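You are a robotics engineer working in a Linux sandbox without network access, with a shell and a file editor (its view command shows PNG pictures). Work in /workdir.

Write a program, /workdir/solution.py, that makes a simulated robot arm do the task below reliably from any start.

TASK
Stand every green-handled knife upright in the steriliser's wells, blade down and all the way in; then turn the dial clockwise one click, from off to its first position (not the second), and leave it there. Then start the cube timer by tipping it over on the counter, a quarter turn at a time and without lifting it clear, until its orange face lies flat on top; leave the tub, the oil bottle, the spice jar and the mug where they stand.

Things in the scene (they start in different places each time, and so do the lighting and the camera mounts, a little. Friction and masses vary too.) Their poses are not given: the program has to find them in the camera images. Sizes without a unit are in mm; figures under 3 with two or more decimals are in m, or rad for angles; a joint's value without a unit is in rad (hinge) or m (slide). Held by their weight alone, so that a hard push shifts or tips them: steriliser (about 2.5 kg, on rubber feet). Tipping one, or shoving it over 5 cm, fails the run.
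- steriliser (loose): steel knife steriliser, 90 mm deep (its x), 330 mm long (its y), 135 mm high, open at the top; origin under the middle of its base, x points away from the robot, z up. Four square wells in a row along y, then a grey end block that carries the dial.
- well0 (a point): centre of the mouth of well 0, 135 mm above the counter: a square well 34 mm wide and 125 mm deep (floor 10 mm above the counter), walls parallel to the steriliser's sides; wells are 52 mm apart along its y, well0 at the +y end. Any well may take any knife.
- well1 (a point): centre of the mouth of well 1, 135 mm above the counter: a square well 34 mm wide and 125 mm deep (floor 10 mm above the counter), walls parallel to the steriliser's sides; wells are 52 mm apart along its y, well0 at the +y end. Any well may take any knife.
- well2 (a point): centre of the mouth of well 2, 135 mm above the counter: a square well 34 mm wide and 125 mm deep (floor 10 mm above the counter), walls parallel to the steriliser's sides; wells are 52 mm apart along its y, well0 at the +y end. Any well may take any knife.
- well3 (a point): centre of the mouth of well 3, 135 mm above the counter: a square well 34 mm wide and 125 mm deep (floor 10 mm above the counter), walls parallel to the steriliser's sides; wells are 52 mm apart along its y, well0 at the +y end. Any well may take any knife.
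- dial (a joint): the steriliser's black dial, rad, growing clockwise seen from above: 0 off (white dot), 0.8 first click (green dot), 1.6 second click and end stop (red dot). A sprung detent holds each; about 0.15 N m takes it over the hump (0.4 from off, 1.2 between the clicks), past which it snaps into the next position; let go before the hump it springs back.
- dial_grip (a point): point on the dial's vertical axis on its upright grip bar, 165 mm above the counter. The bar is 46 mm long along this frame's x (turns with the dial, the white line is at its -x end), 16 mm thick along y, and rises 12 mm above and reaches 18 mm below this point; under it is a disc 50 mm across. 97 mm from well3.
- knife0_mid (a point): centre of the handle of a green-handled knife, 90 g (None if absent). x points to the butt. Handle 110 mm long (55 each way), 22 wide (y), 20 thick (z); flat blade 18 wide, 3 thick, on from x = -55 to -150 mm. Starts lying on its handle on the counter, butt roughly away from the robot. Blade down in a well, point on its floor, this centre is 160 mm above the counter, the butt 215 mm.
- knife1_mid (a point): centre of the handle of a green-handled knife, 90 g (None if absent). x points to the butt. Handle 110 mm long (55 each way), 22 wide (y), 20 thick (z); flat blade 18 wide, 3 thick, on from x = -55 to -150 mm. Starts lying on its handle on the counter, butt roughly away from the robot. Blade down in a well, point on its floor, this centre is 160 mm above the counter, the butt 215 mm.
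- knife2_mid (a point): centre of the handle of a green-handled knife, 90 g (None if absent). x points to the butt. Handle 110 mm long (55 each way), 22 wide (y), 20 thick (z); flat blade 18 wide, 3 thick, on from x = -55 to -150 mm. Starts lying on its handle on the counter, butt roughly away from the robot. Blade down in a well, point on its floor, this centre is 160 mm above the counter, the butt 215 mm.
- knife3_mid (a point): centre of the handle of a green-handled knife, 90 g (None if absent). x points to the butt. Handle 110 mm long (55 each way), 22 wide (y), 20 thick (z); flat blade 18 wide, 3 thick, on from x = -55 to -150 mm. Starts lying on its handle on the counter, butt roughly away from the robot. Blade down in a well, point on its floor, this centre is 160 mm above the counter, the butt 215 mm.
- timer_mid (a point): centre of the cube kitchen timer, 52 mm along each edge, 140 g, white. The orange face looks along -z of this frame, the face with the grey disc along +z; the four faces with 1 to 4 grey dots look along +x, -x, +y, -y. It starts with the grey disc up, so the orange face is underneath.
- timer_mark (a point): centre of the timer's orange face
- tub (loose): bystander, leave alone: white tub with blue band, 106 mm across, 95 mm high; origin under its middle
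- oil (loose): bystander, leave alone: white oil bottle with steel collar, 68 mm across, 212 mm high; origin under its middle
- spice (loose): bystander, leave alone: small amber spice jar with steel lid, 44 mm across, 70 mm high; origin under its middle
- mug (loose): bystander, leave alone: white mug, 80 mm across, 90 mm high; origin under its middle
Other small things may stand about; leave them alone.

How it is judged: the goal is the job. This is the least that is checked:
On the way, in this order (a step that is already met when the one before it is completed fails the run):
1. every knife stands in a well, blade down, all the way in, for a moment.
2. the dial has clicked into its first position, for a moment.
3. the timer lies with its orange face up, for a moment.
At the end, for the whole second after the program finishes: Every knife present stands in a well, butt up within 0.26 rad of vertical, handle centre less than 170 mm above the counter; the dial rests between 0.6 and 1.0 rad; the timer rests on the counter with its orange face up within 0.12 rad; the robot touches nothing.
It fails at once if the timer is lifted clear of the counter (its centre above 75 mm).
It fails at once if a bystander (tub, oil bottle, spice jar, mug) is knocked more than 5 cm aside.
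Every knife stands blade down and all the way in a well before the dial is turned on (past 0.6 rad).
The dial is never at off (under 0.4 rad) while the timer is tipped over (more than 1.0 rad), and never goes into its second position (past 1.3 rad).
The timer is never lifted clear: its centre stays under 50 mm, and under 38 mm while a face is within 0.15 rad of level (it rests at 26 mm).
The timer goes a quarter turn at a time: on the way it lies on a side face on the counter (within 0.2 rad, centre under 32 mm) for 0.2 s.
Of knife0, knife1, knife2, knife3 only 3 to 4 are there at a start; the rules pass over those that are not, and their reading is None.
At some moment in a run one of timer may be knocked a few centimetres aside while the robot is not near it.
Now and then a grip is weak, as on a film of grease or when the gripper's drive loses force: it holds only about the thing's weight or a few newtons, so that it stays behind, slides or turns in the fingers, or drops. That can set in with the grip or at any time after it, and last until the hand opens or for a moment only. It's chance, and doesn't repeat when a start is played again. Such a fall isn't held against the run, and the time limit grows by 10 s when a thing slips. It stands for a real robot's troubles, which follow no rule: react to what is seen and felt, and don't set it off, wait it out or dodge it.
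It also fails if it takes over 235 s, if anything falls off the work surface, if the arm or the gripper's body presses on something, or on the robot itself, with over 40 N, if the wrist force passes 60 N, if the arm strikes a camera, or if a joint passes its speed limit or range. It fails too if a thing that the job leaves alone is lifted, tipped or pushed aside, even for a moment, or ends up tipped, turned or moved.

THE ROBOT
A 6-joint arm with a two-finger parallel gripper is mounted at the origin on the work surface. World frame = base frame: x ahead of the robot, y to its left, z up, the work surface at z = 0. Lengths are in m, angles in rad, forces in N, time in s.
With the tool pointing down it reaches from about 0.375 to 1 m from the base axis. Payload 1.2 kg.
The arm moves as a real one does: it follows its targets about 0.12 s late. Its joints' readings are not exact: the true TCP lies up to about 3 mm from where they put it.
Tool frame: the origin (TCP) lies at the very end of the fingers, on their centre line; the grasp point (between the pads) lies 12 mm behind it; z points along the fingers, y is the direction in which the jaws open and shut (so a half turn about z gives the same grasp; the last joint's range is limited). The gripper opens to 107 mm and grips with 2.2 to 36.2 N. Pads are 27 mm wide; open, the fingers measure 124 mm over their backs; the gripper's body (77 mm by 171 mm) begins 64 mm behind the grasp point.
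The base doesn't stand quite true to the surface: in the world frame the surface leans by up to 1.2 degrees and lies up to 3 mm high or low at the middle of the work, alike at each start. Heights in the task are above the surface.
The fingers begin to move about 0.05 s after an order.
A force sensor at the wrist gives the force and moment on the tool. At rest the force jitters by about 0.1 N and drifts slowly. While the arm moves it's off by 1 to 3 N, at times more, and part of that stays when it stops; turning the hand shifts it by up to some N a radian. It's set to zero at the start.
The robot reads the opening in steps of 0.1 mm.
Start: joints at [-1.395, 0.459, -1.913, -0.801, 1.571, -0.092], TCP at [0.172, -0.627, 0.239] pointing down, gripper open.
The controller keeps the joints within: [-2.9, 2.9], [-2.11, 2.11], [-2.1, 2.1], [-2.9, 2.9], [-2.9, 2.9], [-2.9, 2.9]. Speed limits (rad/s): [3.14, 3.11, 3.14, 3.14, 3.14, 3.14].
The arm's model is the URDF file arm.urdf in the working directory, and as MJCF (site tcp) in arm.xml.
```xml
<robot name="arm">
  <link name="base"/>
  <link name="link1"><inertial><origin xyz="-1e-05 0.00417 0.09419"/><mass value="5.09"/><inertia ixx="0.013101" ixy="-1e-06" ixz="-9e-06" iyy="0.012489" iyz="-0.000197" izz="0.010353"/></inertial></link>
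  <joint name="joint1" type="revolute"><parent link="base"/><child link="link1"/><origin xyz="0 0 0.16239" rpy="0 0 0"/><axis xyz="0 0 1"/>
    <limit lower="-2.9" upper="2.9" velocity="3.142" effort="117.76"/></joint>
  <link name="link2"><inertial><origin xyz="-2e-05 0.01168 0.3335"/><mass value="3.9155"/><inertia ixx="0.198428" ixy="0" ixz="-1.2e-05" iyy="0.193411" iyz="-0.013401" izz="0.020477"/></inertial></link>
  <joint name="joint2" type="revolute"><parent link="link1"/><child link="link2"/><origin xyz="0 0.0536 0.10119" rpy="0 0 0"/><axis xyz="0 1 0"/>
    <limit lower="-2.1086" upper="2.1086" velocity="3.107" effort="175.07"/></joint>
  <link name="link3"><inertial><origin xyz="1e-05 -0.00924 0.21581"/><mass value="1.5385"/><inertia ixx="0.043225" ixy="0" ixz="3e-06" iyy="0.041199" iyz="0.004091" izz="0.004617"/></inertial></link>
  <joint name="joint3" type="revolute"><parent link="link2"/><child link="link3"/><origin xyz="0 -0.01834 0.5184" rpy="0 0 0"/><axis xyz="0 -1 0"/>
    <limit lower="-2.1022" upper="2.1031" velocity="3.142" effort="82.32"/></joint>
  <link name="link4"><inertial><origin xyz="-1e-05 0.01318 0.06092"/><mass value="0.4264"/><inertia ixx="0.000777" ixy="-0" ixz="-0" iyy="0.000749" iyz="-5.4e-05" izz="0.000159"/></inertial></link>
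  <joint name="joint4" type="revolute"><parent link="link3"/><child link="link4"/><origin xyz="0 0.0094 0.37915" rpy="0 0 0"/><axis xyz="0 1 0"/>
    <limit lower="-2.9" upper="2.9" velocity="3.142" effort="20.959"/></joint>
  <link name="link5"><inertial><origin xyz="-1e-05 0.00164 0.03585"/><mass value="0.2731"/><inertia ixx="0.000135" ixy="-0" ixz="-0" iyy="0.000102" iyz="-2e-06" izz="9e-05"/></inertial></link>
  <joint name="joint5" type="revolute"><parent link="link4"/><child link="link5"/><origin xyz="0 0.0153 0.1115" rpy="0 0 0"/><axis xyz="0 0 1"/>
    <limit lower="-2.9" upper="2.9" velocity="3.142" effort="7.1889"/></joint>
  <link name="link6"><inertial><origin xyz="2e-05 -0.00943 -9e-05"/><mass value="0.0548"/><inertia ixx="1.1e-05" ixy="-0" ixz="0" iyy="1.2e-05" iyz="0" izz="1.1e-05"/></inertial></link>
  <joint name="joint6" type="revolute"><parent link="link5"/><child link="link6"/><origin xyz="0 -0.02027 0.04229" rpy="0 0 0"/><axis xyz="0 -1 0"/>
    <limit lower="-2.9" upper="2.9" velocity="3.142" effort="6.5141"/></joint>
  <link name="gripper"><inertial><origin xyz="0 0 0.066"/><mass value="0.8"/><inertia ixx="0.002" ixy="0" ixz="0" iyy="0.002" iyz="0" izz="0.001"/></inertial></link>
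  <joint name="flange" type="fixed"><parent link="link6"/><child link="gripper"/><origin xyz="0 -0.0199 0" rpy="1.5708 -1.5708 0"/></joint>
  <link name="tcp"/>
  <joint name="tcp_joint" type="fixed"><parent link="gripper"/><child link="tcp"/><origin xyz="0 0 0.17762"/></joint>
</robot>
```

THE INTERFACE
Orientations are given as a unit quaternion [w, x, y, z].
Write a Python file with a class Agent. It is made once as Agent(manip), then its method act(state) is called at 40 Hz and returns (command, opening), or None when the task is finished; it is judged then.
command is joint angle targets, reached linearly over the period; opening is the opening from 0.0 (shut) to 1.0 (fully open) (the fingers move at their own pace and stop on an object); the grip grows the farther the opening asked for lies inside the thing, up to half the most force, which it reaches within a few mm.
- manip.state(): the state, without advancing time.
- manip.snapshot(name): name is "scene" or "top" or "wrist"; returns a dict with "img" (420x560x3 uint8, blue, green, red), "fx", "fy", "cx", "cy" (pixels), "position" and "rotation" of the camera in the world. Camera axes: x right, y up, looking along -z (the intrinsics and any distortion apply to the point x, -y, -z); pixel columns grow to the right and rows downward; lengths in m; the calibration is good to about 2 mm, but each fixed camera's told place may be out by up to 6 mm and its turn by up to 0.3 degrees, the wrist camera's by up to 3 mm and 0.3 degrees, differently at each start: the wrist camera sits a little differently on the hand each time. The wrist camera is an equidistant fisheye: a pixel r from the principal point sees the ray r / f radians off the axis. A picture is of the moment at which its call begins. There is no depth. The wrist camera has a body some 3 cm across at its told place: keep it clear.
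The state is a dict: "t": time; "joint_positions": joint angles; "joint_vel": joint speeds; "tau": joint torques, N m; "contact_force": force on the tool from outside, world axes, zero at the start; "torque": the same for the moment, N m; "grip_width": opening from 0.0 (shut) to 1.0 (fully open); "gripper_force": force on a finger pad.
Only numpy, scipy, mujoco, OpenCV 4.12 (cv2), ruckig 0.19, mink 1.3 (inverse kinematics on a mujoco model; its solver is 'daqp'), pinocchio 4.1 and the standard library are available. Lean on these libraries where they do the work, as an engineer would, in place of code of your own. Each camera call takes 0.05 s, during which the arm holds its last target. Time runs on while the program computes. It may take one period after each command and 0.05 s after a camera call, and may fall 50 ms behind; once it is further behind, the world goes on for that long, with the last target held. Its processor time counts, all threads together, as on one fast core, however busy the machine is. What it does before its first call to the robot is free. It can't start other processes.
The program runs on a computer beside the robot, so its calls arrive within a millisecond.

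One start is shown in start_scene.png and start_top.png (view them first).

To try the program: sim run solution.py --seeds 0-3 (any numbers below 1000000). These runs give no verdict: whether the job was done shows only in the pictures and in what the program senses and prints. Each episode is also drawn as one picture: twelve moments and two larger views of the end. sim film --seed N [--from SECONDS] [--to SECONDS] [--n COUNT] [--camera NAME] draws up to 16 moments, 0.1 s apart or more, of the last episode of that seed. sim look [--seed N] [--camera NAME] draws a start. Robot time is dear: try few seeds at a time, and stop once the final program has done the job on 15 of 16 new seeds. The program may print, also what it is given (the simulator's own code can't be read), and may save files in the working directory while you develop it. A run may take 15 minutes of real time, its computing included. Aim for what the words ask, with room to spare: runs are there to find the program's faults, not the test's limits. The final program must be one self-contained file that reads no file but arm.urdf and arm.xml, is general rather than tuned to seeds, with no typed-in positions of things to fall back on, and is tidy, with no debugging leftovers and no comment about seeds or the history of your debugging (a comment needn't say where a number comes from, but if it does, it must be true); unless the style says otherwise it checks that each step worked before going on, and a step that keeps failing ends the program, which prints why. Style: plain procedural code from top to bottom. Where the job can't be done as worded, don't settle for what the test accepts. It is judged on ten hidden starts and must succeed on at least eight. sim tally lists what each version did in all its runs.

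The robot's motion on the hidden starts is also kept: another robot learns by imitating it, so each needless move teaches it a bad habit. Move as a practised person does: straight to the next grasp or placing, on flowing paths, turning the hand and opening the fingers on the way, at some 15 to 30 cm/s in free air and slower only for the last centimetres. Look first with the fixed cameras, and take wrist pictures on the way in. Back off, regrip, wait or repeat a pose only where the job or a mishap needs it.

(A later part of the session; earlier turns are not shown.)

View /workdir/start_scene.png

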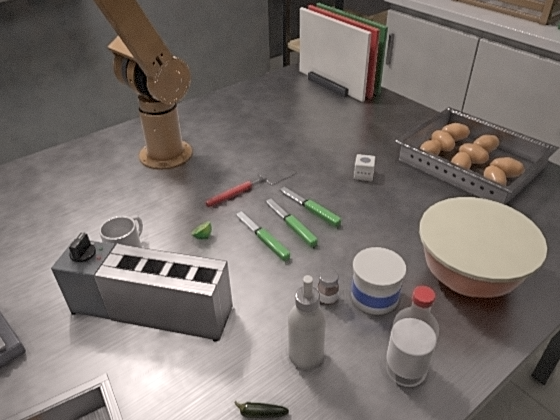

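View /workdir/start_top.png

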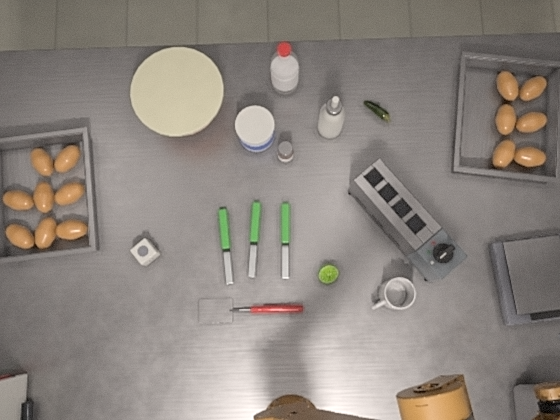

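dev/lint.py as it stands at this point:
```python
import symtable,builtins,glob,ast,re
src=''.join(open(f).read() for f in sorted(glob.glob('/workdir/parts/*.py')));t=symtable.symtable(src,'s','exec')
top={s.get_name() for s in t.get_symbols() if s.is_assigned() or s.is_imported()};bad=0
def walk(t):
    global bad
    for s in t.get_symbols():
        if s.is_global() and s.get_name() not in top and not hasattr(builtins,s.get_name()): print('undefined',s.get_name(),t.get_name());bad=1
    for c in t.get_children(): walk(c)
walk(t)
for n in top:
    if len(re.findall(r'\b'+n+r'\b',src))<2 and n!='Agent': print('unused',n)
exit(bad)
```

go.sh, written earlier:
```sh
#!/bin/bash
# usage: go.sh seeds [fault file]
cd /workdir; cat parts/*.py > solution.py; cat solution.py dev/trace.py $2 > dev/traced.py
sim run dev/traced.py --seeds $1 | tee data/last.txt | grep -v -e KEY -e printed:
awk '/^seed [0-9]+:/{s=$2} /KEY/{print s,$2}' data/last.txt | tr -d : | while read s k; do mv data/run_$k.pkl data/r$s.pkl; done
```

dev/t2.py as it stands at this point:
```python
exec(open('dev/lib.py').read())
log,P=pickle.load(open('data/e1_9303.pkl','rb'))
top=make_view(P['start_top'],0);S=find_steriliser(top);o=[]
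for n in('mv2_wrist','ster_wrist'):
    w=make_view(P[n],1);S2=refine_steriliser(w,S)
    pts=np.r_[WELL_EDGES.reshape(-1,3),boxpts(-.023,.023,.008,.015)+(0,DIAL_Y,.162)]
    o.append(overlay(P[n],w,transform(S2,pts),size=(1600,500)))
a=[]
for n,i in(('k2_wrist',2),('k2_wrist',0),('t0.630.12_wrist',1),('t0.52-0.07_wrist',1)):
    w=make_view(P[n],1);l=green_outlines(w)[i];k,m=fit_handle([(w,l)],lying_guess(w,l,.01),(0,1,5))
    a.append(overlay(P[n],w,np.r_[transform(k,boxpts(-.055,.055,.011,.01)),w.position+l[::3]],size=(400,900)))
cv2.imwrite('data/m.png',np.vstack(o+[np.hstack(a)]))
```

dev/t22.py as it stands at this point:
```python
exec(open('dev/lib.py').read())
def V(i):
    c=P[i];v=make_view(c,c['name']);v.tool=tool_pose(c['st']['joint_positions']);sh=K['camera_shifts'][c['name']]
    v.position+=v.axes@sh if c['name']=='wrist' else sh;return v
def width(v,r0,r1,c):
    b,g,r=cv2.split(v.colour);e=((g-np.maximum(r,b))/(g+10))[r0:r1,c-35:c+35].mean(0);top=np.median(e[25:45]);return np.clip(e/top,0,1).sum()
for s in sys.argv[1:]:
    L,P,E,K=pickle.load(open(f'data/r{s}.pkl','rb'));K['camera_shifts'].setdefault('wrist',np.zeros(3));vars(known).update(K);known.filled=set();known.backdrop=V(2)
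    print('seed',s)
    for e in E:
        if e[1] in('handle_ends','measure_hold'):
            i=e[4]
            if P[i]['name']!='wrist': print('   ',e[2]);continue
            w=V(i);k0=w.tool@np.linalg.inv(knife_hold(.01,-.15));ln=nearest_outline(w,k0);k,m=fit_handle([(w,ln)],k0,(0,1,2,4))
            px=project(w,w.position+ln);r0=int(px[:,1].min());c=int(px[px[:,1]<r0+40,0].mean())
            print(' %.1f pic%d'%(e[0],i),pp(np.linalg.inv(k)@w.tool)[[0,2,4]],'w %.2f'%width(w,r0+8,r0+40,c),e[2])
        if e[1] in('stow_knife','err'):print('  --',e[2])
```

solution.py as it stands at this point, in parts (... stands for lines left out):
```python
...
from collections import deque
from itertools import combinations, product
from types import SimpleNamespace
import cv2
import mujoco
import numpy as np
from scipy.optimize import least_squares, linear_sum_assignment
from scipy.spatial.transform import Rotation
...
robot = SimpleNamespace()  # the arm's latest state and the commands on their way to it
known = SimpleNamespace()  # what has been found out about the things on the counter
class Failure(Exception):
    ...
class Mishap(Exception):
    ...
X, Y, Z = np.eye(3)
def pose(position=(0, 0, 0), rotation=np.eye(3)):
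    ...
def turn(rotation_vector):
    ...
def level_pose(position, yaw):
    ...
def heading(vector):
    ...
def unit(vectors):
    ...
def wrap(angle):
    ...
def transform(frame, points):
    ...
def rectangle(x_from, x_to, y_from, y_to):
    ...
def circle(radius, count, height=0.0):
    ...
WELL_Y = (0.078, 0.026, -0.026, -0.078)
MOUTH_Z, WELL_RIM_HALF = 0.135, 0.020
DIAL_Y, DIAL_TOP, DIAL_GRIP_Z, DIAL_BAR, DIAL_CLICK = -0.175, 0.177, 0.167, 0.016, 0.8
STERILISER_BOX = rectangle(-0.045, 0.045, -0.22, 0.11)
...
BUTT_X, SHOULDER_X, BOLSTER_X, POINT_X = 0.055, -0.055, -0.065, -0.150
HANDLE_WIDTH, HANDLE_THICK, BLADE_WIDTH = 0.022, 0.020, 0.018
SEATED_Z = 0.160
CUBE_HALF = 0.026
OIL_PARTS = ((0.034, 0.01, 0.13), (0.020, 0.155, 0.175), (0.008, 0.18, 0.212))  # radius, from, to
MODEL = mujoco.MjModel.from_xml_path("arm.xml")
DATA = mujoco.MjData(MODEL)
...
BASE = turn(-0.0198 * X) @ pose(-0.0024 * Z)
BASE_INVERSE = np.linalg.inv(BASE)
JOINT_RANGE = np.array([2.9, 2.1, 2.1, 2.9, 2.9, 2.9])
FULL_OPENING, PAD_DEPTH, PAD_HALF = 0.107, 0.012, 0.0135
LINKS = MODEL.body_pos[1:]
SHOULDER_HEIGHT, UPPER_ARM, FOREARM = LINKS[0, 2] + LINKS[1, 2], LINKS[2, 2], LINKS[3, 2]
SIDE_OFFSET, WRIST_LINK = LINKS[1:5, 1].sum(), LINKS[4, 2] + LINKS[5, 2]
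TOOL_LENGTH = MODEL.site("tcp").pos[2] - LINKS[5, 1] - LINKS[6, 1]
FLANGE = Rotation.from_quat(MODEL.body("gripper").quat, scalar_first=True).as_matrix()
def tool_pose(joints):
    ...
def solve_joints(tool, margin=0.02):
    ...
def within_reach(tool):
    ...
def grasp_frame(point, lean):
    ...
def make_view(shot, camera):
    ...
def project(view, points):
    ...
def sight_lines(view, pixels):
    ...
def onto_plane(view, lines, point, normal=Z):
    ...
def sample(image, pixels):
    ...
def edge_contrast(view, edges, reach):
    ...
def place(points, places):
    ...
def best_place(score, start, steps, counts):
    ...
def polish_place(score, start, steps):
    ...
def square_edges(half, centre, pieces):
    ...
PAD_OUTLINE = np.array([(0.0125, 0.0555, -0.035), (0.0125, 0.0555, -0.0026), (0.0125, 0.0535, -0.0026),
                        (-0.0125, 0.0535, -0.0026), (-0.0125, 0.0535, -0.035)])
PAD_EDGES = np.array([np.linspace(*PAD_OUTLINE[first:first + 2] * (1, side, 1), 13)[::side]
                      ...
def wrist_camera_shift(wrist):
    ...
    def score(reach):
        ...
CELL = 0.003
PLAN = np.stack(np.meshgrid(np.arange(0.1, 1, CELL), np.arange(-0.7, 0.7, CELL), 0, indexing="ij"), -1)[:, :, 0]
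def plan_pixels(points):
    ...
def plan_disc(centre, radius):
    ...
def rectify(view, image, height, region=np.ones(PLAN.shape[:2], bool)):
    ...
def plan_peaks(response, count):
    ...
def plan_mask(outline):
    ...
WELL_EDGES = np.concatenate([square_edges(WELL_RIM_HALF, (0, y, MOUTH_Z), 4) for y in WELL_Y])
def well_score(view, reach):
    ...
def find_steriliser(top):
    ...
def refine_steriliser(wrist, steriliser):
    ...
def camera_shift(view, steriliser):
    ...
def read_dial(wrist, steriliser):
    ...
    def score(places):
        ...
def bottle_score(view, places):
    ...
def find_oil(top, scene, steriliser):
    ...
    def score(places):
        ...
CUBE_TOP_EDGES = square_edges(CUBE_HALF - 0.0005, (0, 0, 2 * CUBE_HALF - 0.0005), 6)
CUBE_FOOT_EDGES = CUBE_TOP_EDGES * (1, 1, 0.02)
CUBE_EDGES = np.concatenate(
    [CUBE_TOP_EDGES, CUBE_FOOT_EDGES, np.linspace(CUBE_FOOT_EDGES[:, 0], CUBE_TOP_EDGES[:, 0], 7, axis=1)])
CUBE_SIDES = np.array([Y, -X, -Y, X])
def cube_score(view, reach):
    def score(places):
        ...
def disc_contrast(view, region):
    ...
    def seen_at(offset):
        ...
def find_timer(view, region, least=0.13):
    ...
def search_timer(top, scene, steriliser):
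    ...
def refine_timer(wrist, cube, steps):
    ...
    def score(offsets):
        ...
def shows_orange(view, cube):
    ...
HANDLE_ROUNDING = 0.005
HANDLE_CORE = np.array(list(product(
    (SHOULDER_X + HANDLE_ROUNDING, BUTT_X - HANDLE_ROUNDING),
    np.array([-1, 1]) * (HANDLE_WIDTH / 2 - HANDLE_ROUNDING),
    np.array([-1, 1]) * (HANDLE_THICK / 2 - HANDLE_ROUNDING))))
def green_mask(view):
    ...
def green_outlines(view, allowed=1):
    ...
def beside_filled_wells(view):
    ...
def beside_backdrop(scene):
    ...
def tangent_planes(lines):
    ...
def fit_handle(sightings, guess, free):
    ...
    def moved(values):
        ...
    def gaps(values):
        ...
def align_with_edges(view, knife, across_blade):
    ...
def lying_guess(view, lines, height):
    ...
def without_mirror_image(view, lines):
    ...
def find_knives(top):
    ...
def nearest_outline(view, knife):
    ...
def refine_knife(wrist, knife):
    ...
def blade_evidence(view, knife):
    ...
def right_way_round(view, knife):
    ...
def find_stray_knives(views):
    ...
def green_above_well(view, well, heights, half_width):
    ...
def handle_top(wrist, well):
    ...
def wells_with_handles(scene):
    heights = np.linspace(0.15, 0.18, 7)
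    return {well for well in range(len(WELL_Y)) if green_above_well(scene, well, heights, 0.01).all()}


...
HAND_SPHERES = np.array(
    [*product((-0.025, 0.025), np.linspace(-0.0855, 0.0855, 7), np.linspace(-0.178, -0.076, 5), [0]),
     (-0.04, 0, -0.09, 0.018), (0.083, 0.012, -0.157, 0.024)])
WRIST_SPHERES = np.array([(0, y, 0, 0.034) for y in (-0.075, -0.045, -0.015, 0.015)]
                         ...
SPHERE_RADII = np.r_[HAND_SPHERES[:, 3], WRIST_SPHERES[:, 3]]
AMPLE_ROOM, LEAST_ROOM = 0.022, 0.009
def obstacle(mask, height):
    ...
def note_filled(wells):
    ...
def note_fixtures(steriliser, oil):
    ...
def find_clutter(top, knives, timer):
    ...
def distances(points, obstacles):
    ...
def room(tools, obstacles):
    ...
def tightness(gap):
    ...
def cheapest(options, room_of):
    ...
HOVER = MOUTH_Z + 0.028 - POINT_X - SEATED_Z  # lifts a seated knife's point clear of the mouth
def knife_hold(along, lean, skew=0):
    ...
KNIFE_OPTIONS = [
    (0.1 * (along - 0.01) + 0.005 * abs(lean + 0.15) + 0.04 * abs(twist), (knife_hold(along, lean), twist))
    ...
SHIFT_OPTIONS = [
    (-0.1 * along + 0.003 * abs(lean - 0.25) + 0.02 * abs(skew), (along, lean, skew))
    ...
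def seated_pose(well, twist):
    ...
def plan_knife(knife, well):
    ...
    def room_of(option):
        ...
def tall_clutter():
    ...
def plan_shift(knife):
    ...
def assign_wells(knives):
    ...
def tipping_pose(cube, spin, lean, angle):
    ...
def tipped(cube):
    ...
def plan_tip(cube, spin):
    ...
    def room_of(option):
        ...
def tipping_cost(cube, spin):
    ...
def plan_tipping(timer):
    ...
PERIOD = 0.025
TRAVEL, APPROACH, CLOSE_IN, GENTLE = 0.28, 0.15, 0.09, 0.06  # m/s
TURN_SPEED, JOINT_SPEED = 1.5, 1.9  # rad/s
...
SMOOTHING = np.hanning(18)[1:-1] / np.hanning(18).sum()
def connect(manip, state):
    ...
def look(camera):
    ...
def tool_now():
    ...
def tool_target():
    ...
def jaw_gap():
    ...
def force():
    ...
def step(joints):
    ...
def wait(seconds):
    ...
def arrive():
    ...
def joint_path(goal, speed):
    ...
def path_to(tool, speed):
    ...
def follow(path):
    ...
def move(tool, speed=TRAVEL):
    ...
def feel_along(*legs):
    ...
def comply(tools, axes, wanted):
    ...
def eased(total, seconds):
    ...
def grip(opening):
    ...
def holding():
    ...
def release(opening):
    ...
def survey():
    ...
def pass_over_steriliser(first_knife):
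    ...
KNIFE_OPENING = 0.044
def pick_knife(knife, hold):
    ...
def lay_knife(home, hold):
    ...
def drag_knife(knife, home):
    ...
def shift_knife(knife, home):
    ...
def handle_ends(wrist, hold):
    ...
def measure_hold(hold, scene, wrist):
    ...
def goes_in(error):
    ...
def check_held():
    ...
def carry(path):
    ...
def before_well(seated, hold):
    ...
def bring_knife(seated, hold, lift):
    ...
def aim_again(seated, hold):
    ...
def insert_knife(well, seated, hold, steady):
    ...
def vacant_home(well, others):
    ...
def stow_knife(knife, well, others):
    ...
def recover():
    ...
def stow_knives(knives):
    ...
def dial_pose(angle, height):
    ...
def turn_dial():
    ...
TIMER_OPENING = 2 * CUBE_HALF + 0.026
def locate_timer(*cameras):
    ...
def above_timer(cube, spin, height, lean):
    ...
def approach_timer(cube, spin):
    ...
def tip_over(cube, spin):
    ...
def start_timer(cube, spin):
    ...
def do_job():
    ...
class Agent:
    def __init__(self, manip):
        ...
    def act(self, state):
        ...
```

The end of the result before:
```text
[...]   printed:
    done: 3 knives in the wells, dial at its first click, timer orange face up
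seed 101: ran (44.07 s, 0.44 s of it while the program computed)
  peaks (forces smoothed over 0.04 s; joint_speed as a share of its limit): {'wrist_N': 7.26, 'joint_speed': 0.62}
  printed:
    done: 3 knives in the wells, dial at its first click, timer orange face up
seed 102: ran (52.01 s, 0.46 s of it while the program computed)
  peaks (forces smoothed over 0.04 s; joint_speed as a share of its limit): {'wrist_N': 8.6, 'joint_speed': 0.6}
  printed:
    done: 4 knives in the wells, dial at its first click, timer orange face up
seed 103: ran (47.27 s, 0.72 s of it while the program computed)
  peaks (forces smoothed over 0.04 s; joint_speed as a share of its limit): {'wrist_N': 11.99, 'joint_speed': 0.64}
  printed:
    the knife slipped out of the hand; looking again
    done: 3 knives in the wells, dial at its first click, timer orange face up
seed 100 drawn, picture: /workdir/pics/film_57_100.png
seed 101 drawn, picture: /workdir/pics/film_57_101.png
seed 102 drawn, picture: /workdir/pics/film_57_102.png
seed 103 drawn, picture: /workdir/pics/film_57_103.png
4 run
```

```bash
cd /workdir && sed -n 1056p solution.py; cat > dev/ends.py <<'E'
import cv2,sys,numpy as np
o=[]
for f in sys.argv[1:]:
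    im=cv2.imread(f);a=cv2.resize(im[:225,:300],(608,456),interpolation=cv2.INTER_CUBIC);b=cv2.resize(im[450:675,900:],(608,456),interpolation=cv2.INTER_CUBIC)
    r=np.hstack([a[:450],b[:450],im[675:1125,600:]]);cv2.putText(r,f.split('_')[-1][:-4],(100,25),0,.9,(0,255,255),2);o.append(r)
cv2.imwrite('data/m.png',np.vstack(o))
E
python dev/ends.py pics/film_57_10?.png
```

View /workdir/data/m.png

```text
    guesses = [pose(-PAD_DEPTH * Z) @ turn(angle * Y) @ pose(PAD_DEPTH * Z) @ np.linalg.inv(hold) for angle in (0, -0.9)]
```

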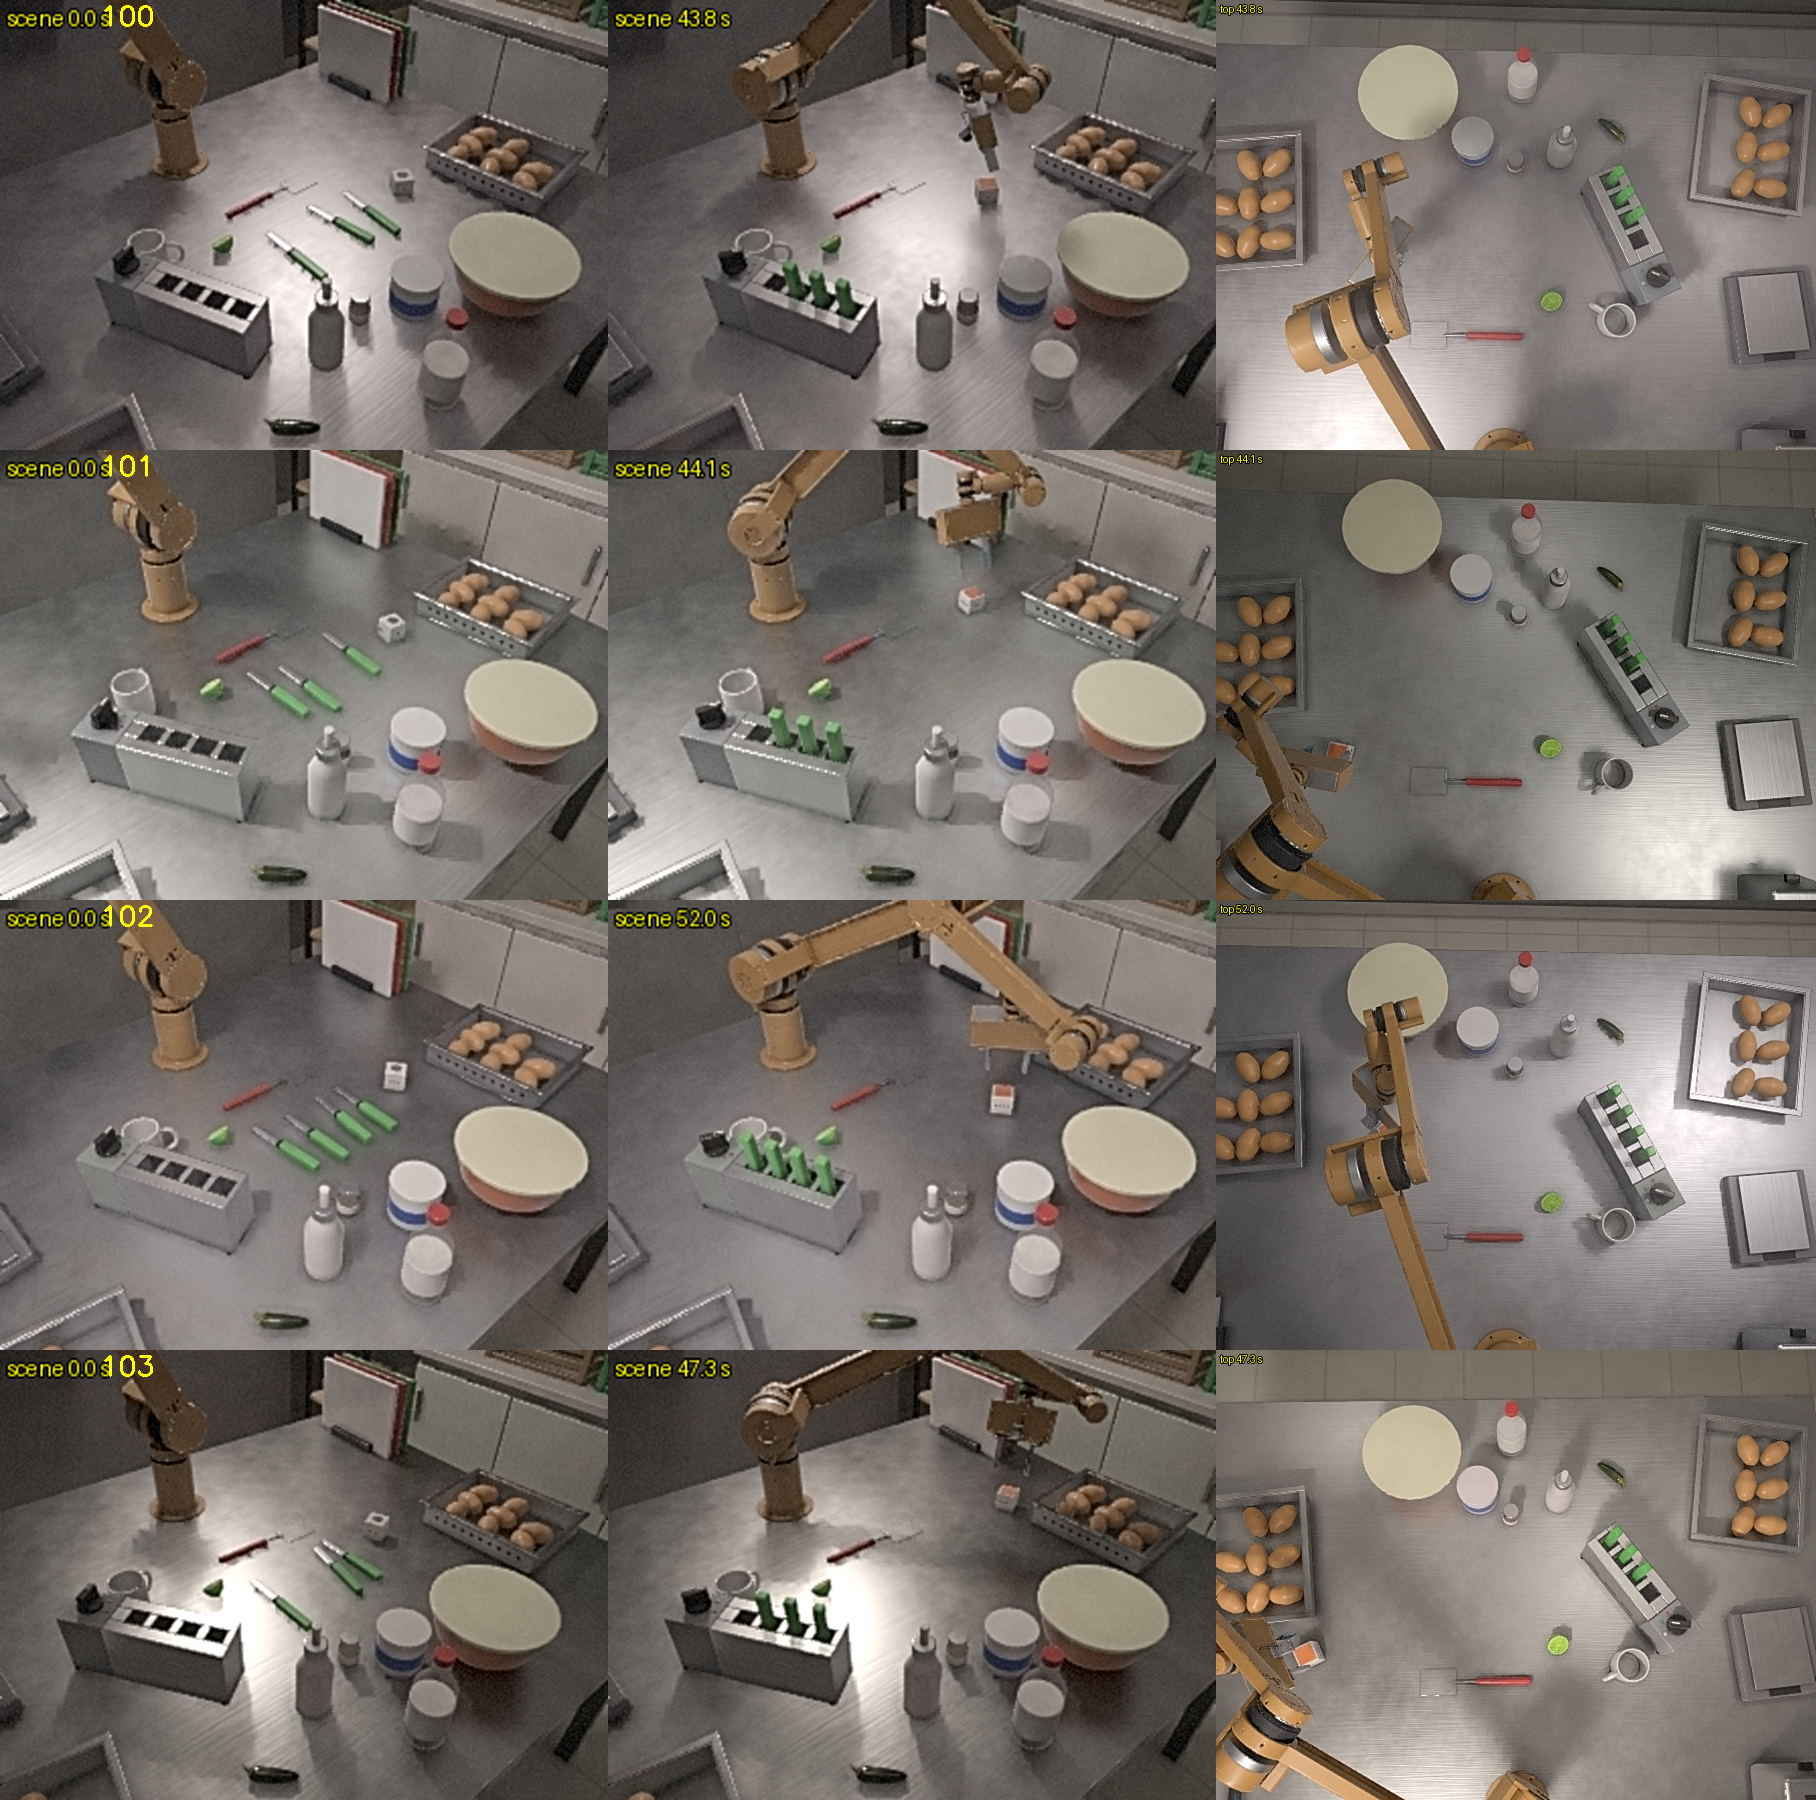

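```bash
cd /workdir && python - <<'E'
exec(open('dev/ed.py').read())
sub('b','''    heights = np.linspace(0.15, 0.18, 7)
    return {well for well in range(len(WELL_Y)) if green_above_well(scene, well, heights, 0.01).all()}''','''    heights = np.linspace(0.15, 0.21, 13)
    return {well for well in range(len(WELL_Y)) if green_above_well(scene, well, heights, 0.01).mean() > 0.7}''')
sub('e','''    guesses = [pose(-PAD_DEPTH * Z) @ turn(angle * Y) @ pose(PAD_DEPTH * Z) @ np.linalg.inv(hold) for angle in (0, -0.9)]''','''    guesses = [pose(-PAD_DEPTH * Z) @ turn(angle * Y) @ pose(PAD_DEPTH * Z) @ np.linalg.inv(hold)
               for angle in (0, -0.9)]''')
E
python dev/lint.py; cat parts/*.py > solution.py; md5sum solution.py; sim run solution.py --seeds 200-203 | tee data/last.txt; python dev/ends.py $(grep -o '/workdir/pics.*png' data/last.txt)
```

View /workdir/data/m.png

```text
deea35da602801b95074e42e4369bc2b  solution.py
seed 200: ran (52.02 s, 0.29 s of it while the program computed)
  peaks (forces smoothed over 0.04 s; joint_speed as a share of its limit): {'wrist_N': 6.13, 'joint_speed': 0.6}
  printed:
    done: 4 knives in the wells, dial at its first click, timer orange face up
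seed 201: ran (56.26 s, 0.51 s of it while the program computed)
  peaks (forces smoothed over 0.04 s; joint_speed as a share of its limit): {'wrist_N': 6.14, 'joint_speed': 0.61}
  printed:
    the knife moved in the hand or met the rim; aiming again
    the knife slipped out of the hand; looking again
    done: 4 knives in the wells, dial at its first click, timer orange face up
seed 202: ran (55.3 s, 0.4 s of it while the program computed)
  peaks (forces smoothed over 0.04 s; joint_speed as a share of its limit): {'wrist_N': 7.33, 'joint_speed': 0.6}
  printed:
    the knife moved in the hand or met the rim; aiming again
    the knife moved in the hand or met the rim; aiming again
    the knife moved in the hand or met the rim; aiming again
    done: 4 knives in the wells, dial at its first click, timer orange face up
seed 203: ran (49.88 s, 0.58 s of it while the program computed)
  peaks (forces smoothed over 0.04 s; joint_speed as a share of its limit): {'wrist_N': 6.57, 'joint_speed': 0.6}
  printed:
    the knife slipped out of the hand; looking again
    the knife slipped out of the hand; looking again
    done: 3 knives in the wells, dial at its first click, timer orange face up
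seed 200 drawn, picture: /workdir/pics/film_61_200.png
seed 201 drawn, picture: /workdir/pics/film_61_201.png
seed 202 drawn, picture: /workdir/pics/film_61_202.png
seed 203 drawn, picture: /workdir/pics/film_61_203.png
4 run
```

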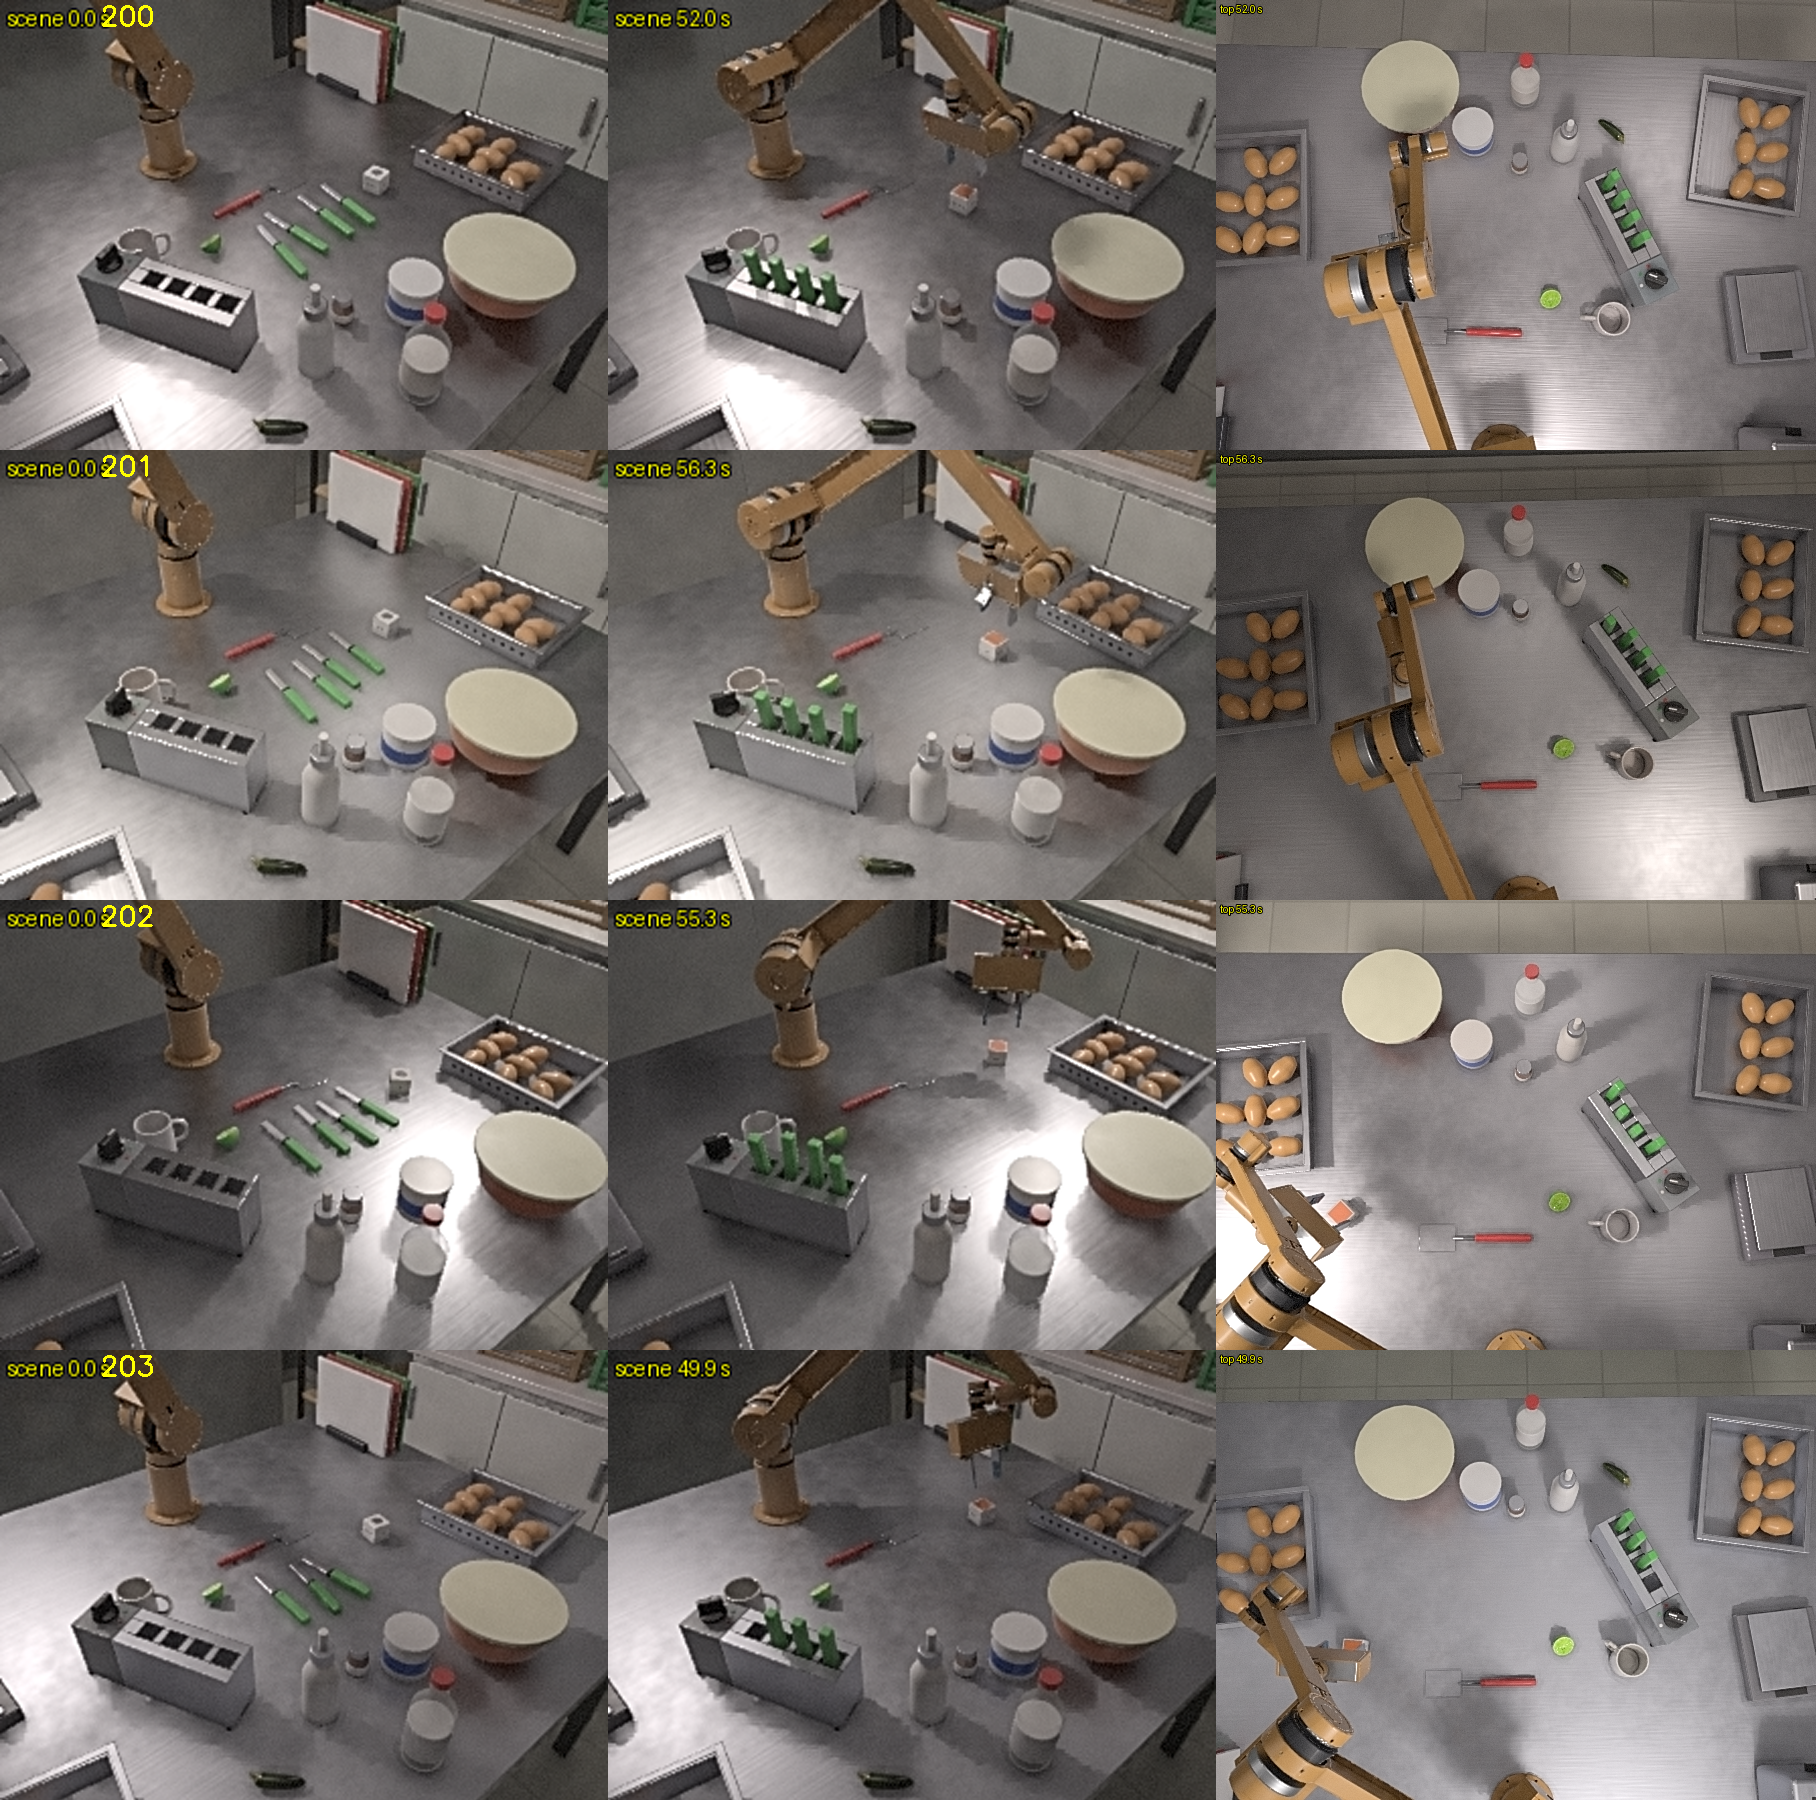

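```bash
cd /workdir && dev/go.sh 202; python dev/t22.py 202; cat > dev/t24.py <<'E'
exec(open('dev/lib.py').read())
def V(i):
    c=P[i];v=make_view(c,c['name']);v.tool=tool_pose(c['st']['joint_positions']);sh=K['camera_shifts'][c['name']]
    v.position+=v.axes@sh if c['name']=='wrist' else sh;return v
ims=[]
for s in sys.argv[1:]:
    L,P,E,K=pickle.load(open(f'data/r{s}.pkl','rb'));vars(known).update(K);print(K['camera_shifts'])
    for e in E:
        if e[1]=='grip': l=min(L,key=lambda l:abs(l['t']-e[0]));T=tool_pose(l['joint_positions']);lean=-np.arcsin(T[2,0])
        if e[1]=='measure_hold':
            v=V(e[4]-1);print(s,e[0],lean,e[2])
            ims.append(overlay(P[e[4]-1],v,transform(v.tool@np.linalg.inv(knife_hold(.01,lean)),np.r_[boxpts(-.055,.055,.011,.01),boxpts(-.15,-.055,.009,.001)]),5,20,(300,540),1.3))
mont(ims,6)
E
python dev/t24.py 202 15 13
```

View /workdir/data/m.png

```text
seed 202: ran (53.58 s, 0.4 s of it while the program computed)
  peaks (forces smoothed over 0.04 s; joint_speed as a share of its limit): {'wrist_N': 6.13, 'joint_speed': 0.6}
    the knife moved in the hand or met the rim; aiming again
    done: 4 knives in the wells, dial at its first click, timer orange face up
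seed 202 drawn, picture: /workdir/pics/film_62_202.png
1 run
seed 202
 6.1 pic5 [ 0.0082 -0.0051  0.1347] w 44.51 [154. 358.]
 6.9 pic6 [ 0.0078 -0.0033  0.1612] w 43.60 [154. 358.]
 8.0 pic8 [0.0078 0.0069 0.1855] w 44.48 [ 0.0076  0.     -0.0033  3.1416  0.1853]
  -- -7.2/-3.9/0.5
  -- None
 13.3 pic11 [ 0.0057 -0.0034  0.3226] w 41.13 [159. 364.]
 14.3 pic12 [ 0.0063 -0.0019  0.3958] w 40.67 [159. 363.]
 15.6 pic14 [0.0066 0.0084 0.3963] w 39.37 [ 0.0051  0.     -0.0023  3.1416  0.3255]
  -- 5.4/2.1/0.8
  -- None
 21.2 pic17 [ 0.0076 -0.0049  0.1963] w 43.63 [155. 360.]
 22.3 pic18 [ 0.0073 -0.0036  0.2541] w 43.24 [155. 361.]
 23.6 pic20 [0.0073 0.0067 0.2513] w 42.50 [ 0.0097  0.     -0.0042  3.1416  0.545 ]
  -- -51.0/-20.7/-0.3
 24.1 pic22 [ 0.0069 -0.0026  0.2455] w 42.41 [ 0.0069  0.     -0.0044  3.1416  0.2057]
  -- 3.8/2.4/-0.5
  -- None
 30.3 pic25 [ 0.0087 -0.0051  0.1477] w 45.03 [153. 358.]
 31.5 pic26 [ 0.0079 -0.0053  0.1982] w 44.55 [154. 359.]
 32.9 pic28 [0.008 0.006 0.188] w 44.88 [ 0.0079  0.     -0.0039  3.1416  0.1901]
  -- -7.4/-3.6/0.2
  -- None
{'top': array([-0.0048, -0.0028,  0.0011]), 'scene': array([-0.0054,  0.0028,  0.0011]), 'wrist': array([ 0.0013, -0.0017, -0.0021])}
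202 8.0083 -0.14978759813298753 [ 0.0076  0.     -0.0033  3.1416  0.1853]
202 15.5583 -0.3598159436338421 [ 0.0051  0.     -0.0023  3.1416  0.3255]
202 23.6083 -0.21978545856724413 [ 0.0097  0.     -0.0042  3.1416  0.545 ]
202 24.1083 -0.21978545856724413 [ 0.0069  0.     -0.0044  3.1416  0.2057]
202 32.8833 -0.1497338518162918 [ 0.0079  0.     -0.0039  3.1416  0.1901]
{'top': array([-0.0024, -0.0012,  0.    ]), 'scene': array([-0.0038, -0.0006,  0.    ]), 'wrist': array([0.0028, 0.0003, 0.0016])}
15 8.075 -0.07974862692996192 [ 0.0082  0.     -0.0042  3.1416  0.1123]
15 15.5 -0.14974674085357853 [ 0.0069  0.     -0.0037  3.1416  0.1499]
15 23.325 -0.149724855140221 [ 0.0075  0.     -0.0037  3.1416  0.152 ]
15 31.7 -0.14968120370869126 [ 0.0078  0.     -0.0044  3.1416  0.1413]
{'top': array([-0.0067, -0.0079,  0.0002]), 'scene': array([-0.0003, -0.0023,  0.0002]), 'wrist': array([-0.0015, -0.0003,  0.0014])}
13 8.4083 -0.149830783972347 [ 0.0074  0.     -0.0042  3.1416  0.1666]
13 16.0583 -0.1498163307845369 [ 0.0074  0.     -0.0041  3.1416  0.1654]
13 24.2583 -0.14979005717188068 [ 0.0076  0.     -0.0053  3.1416  0.118 ]
```

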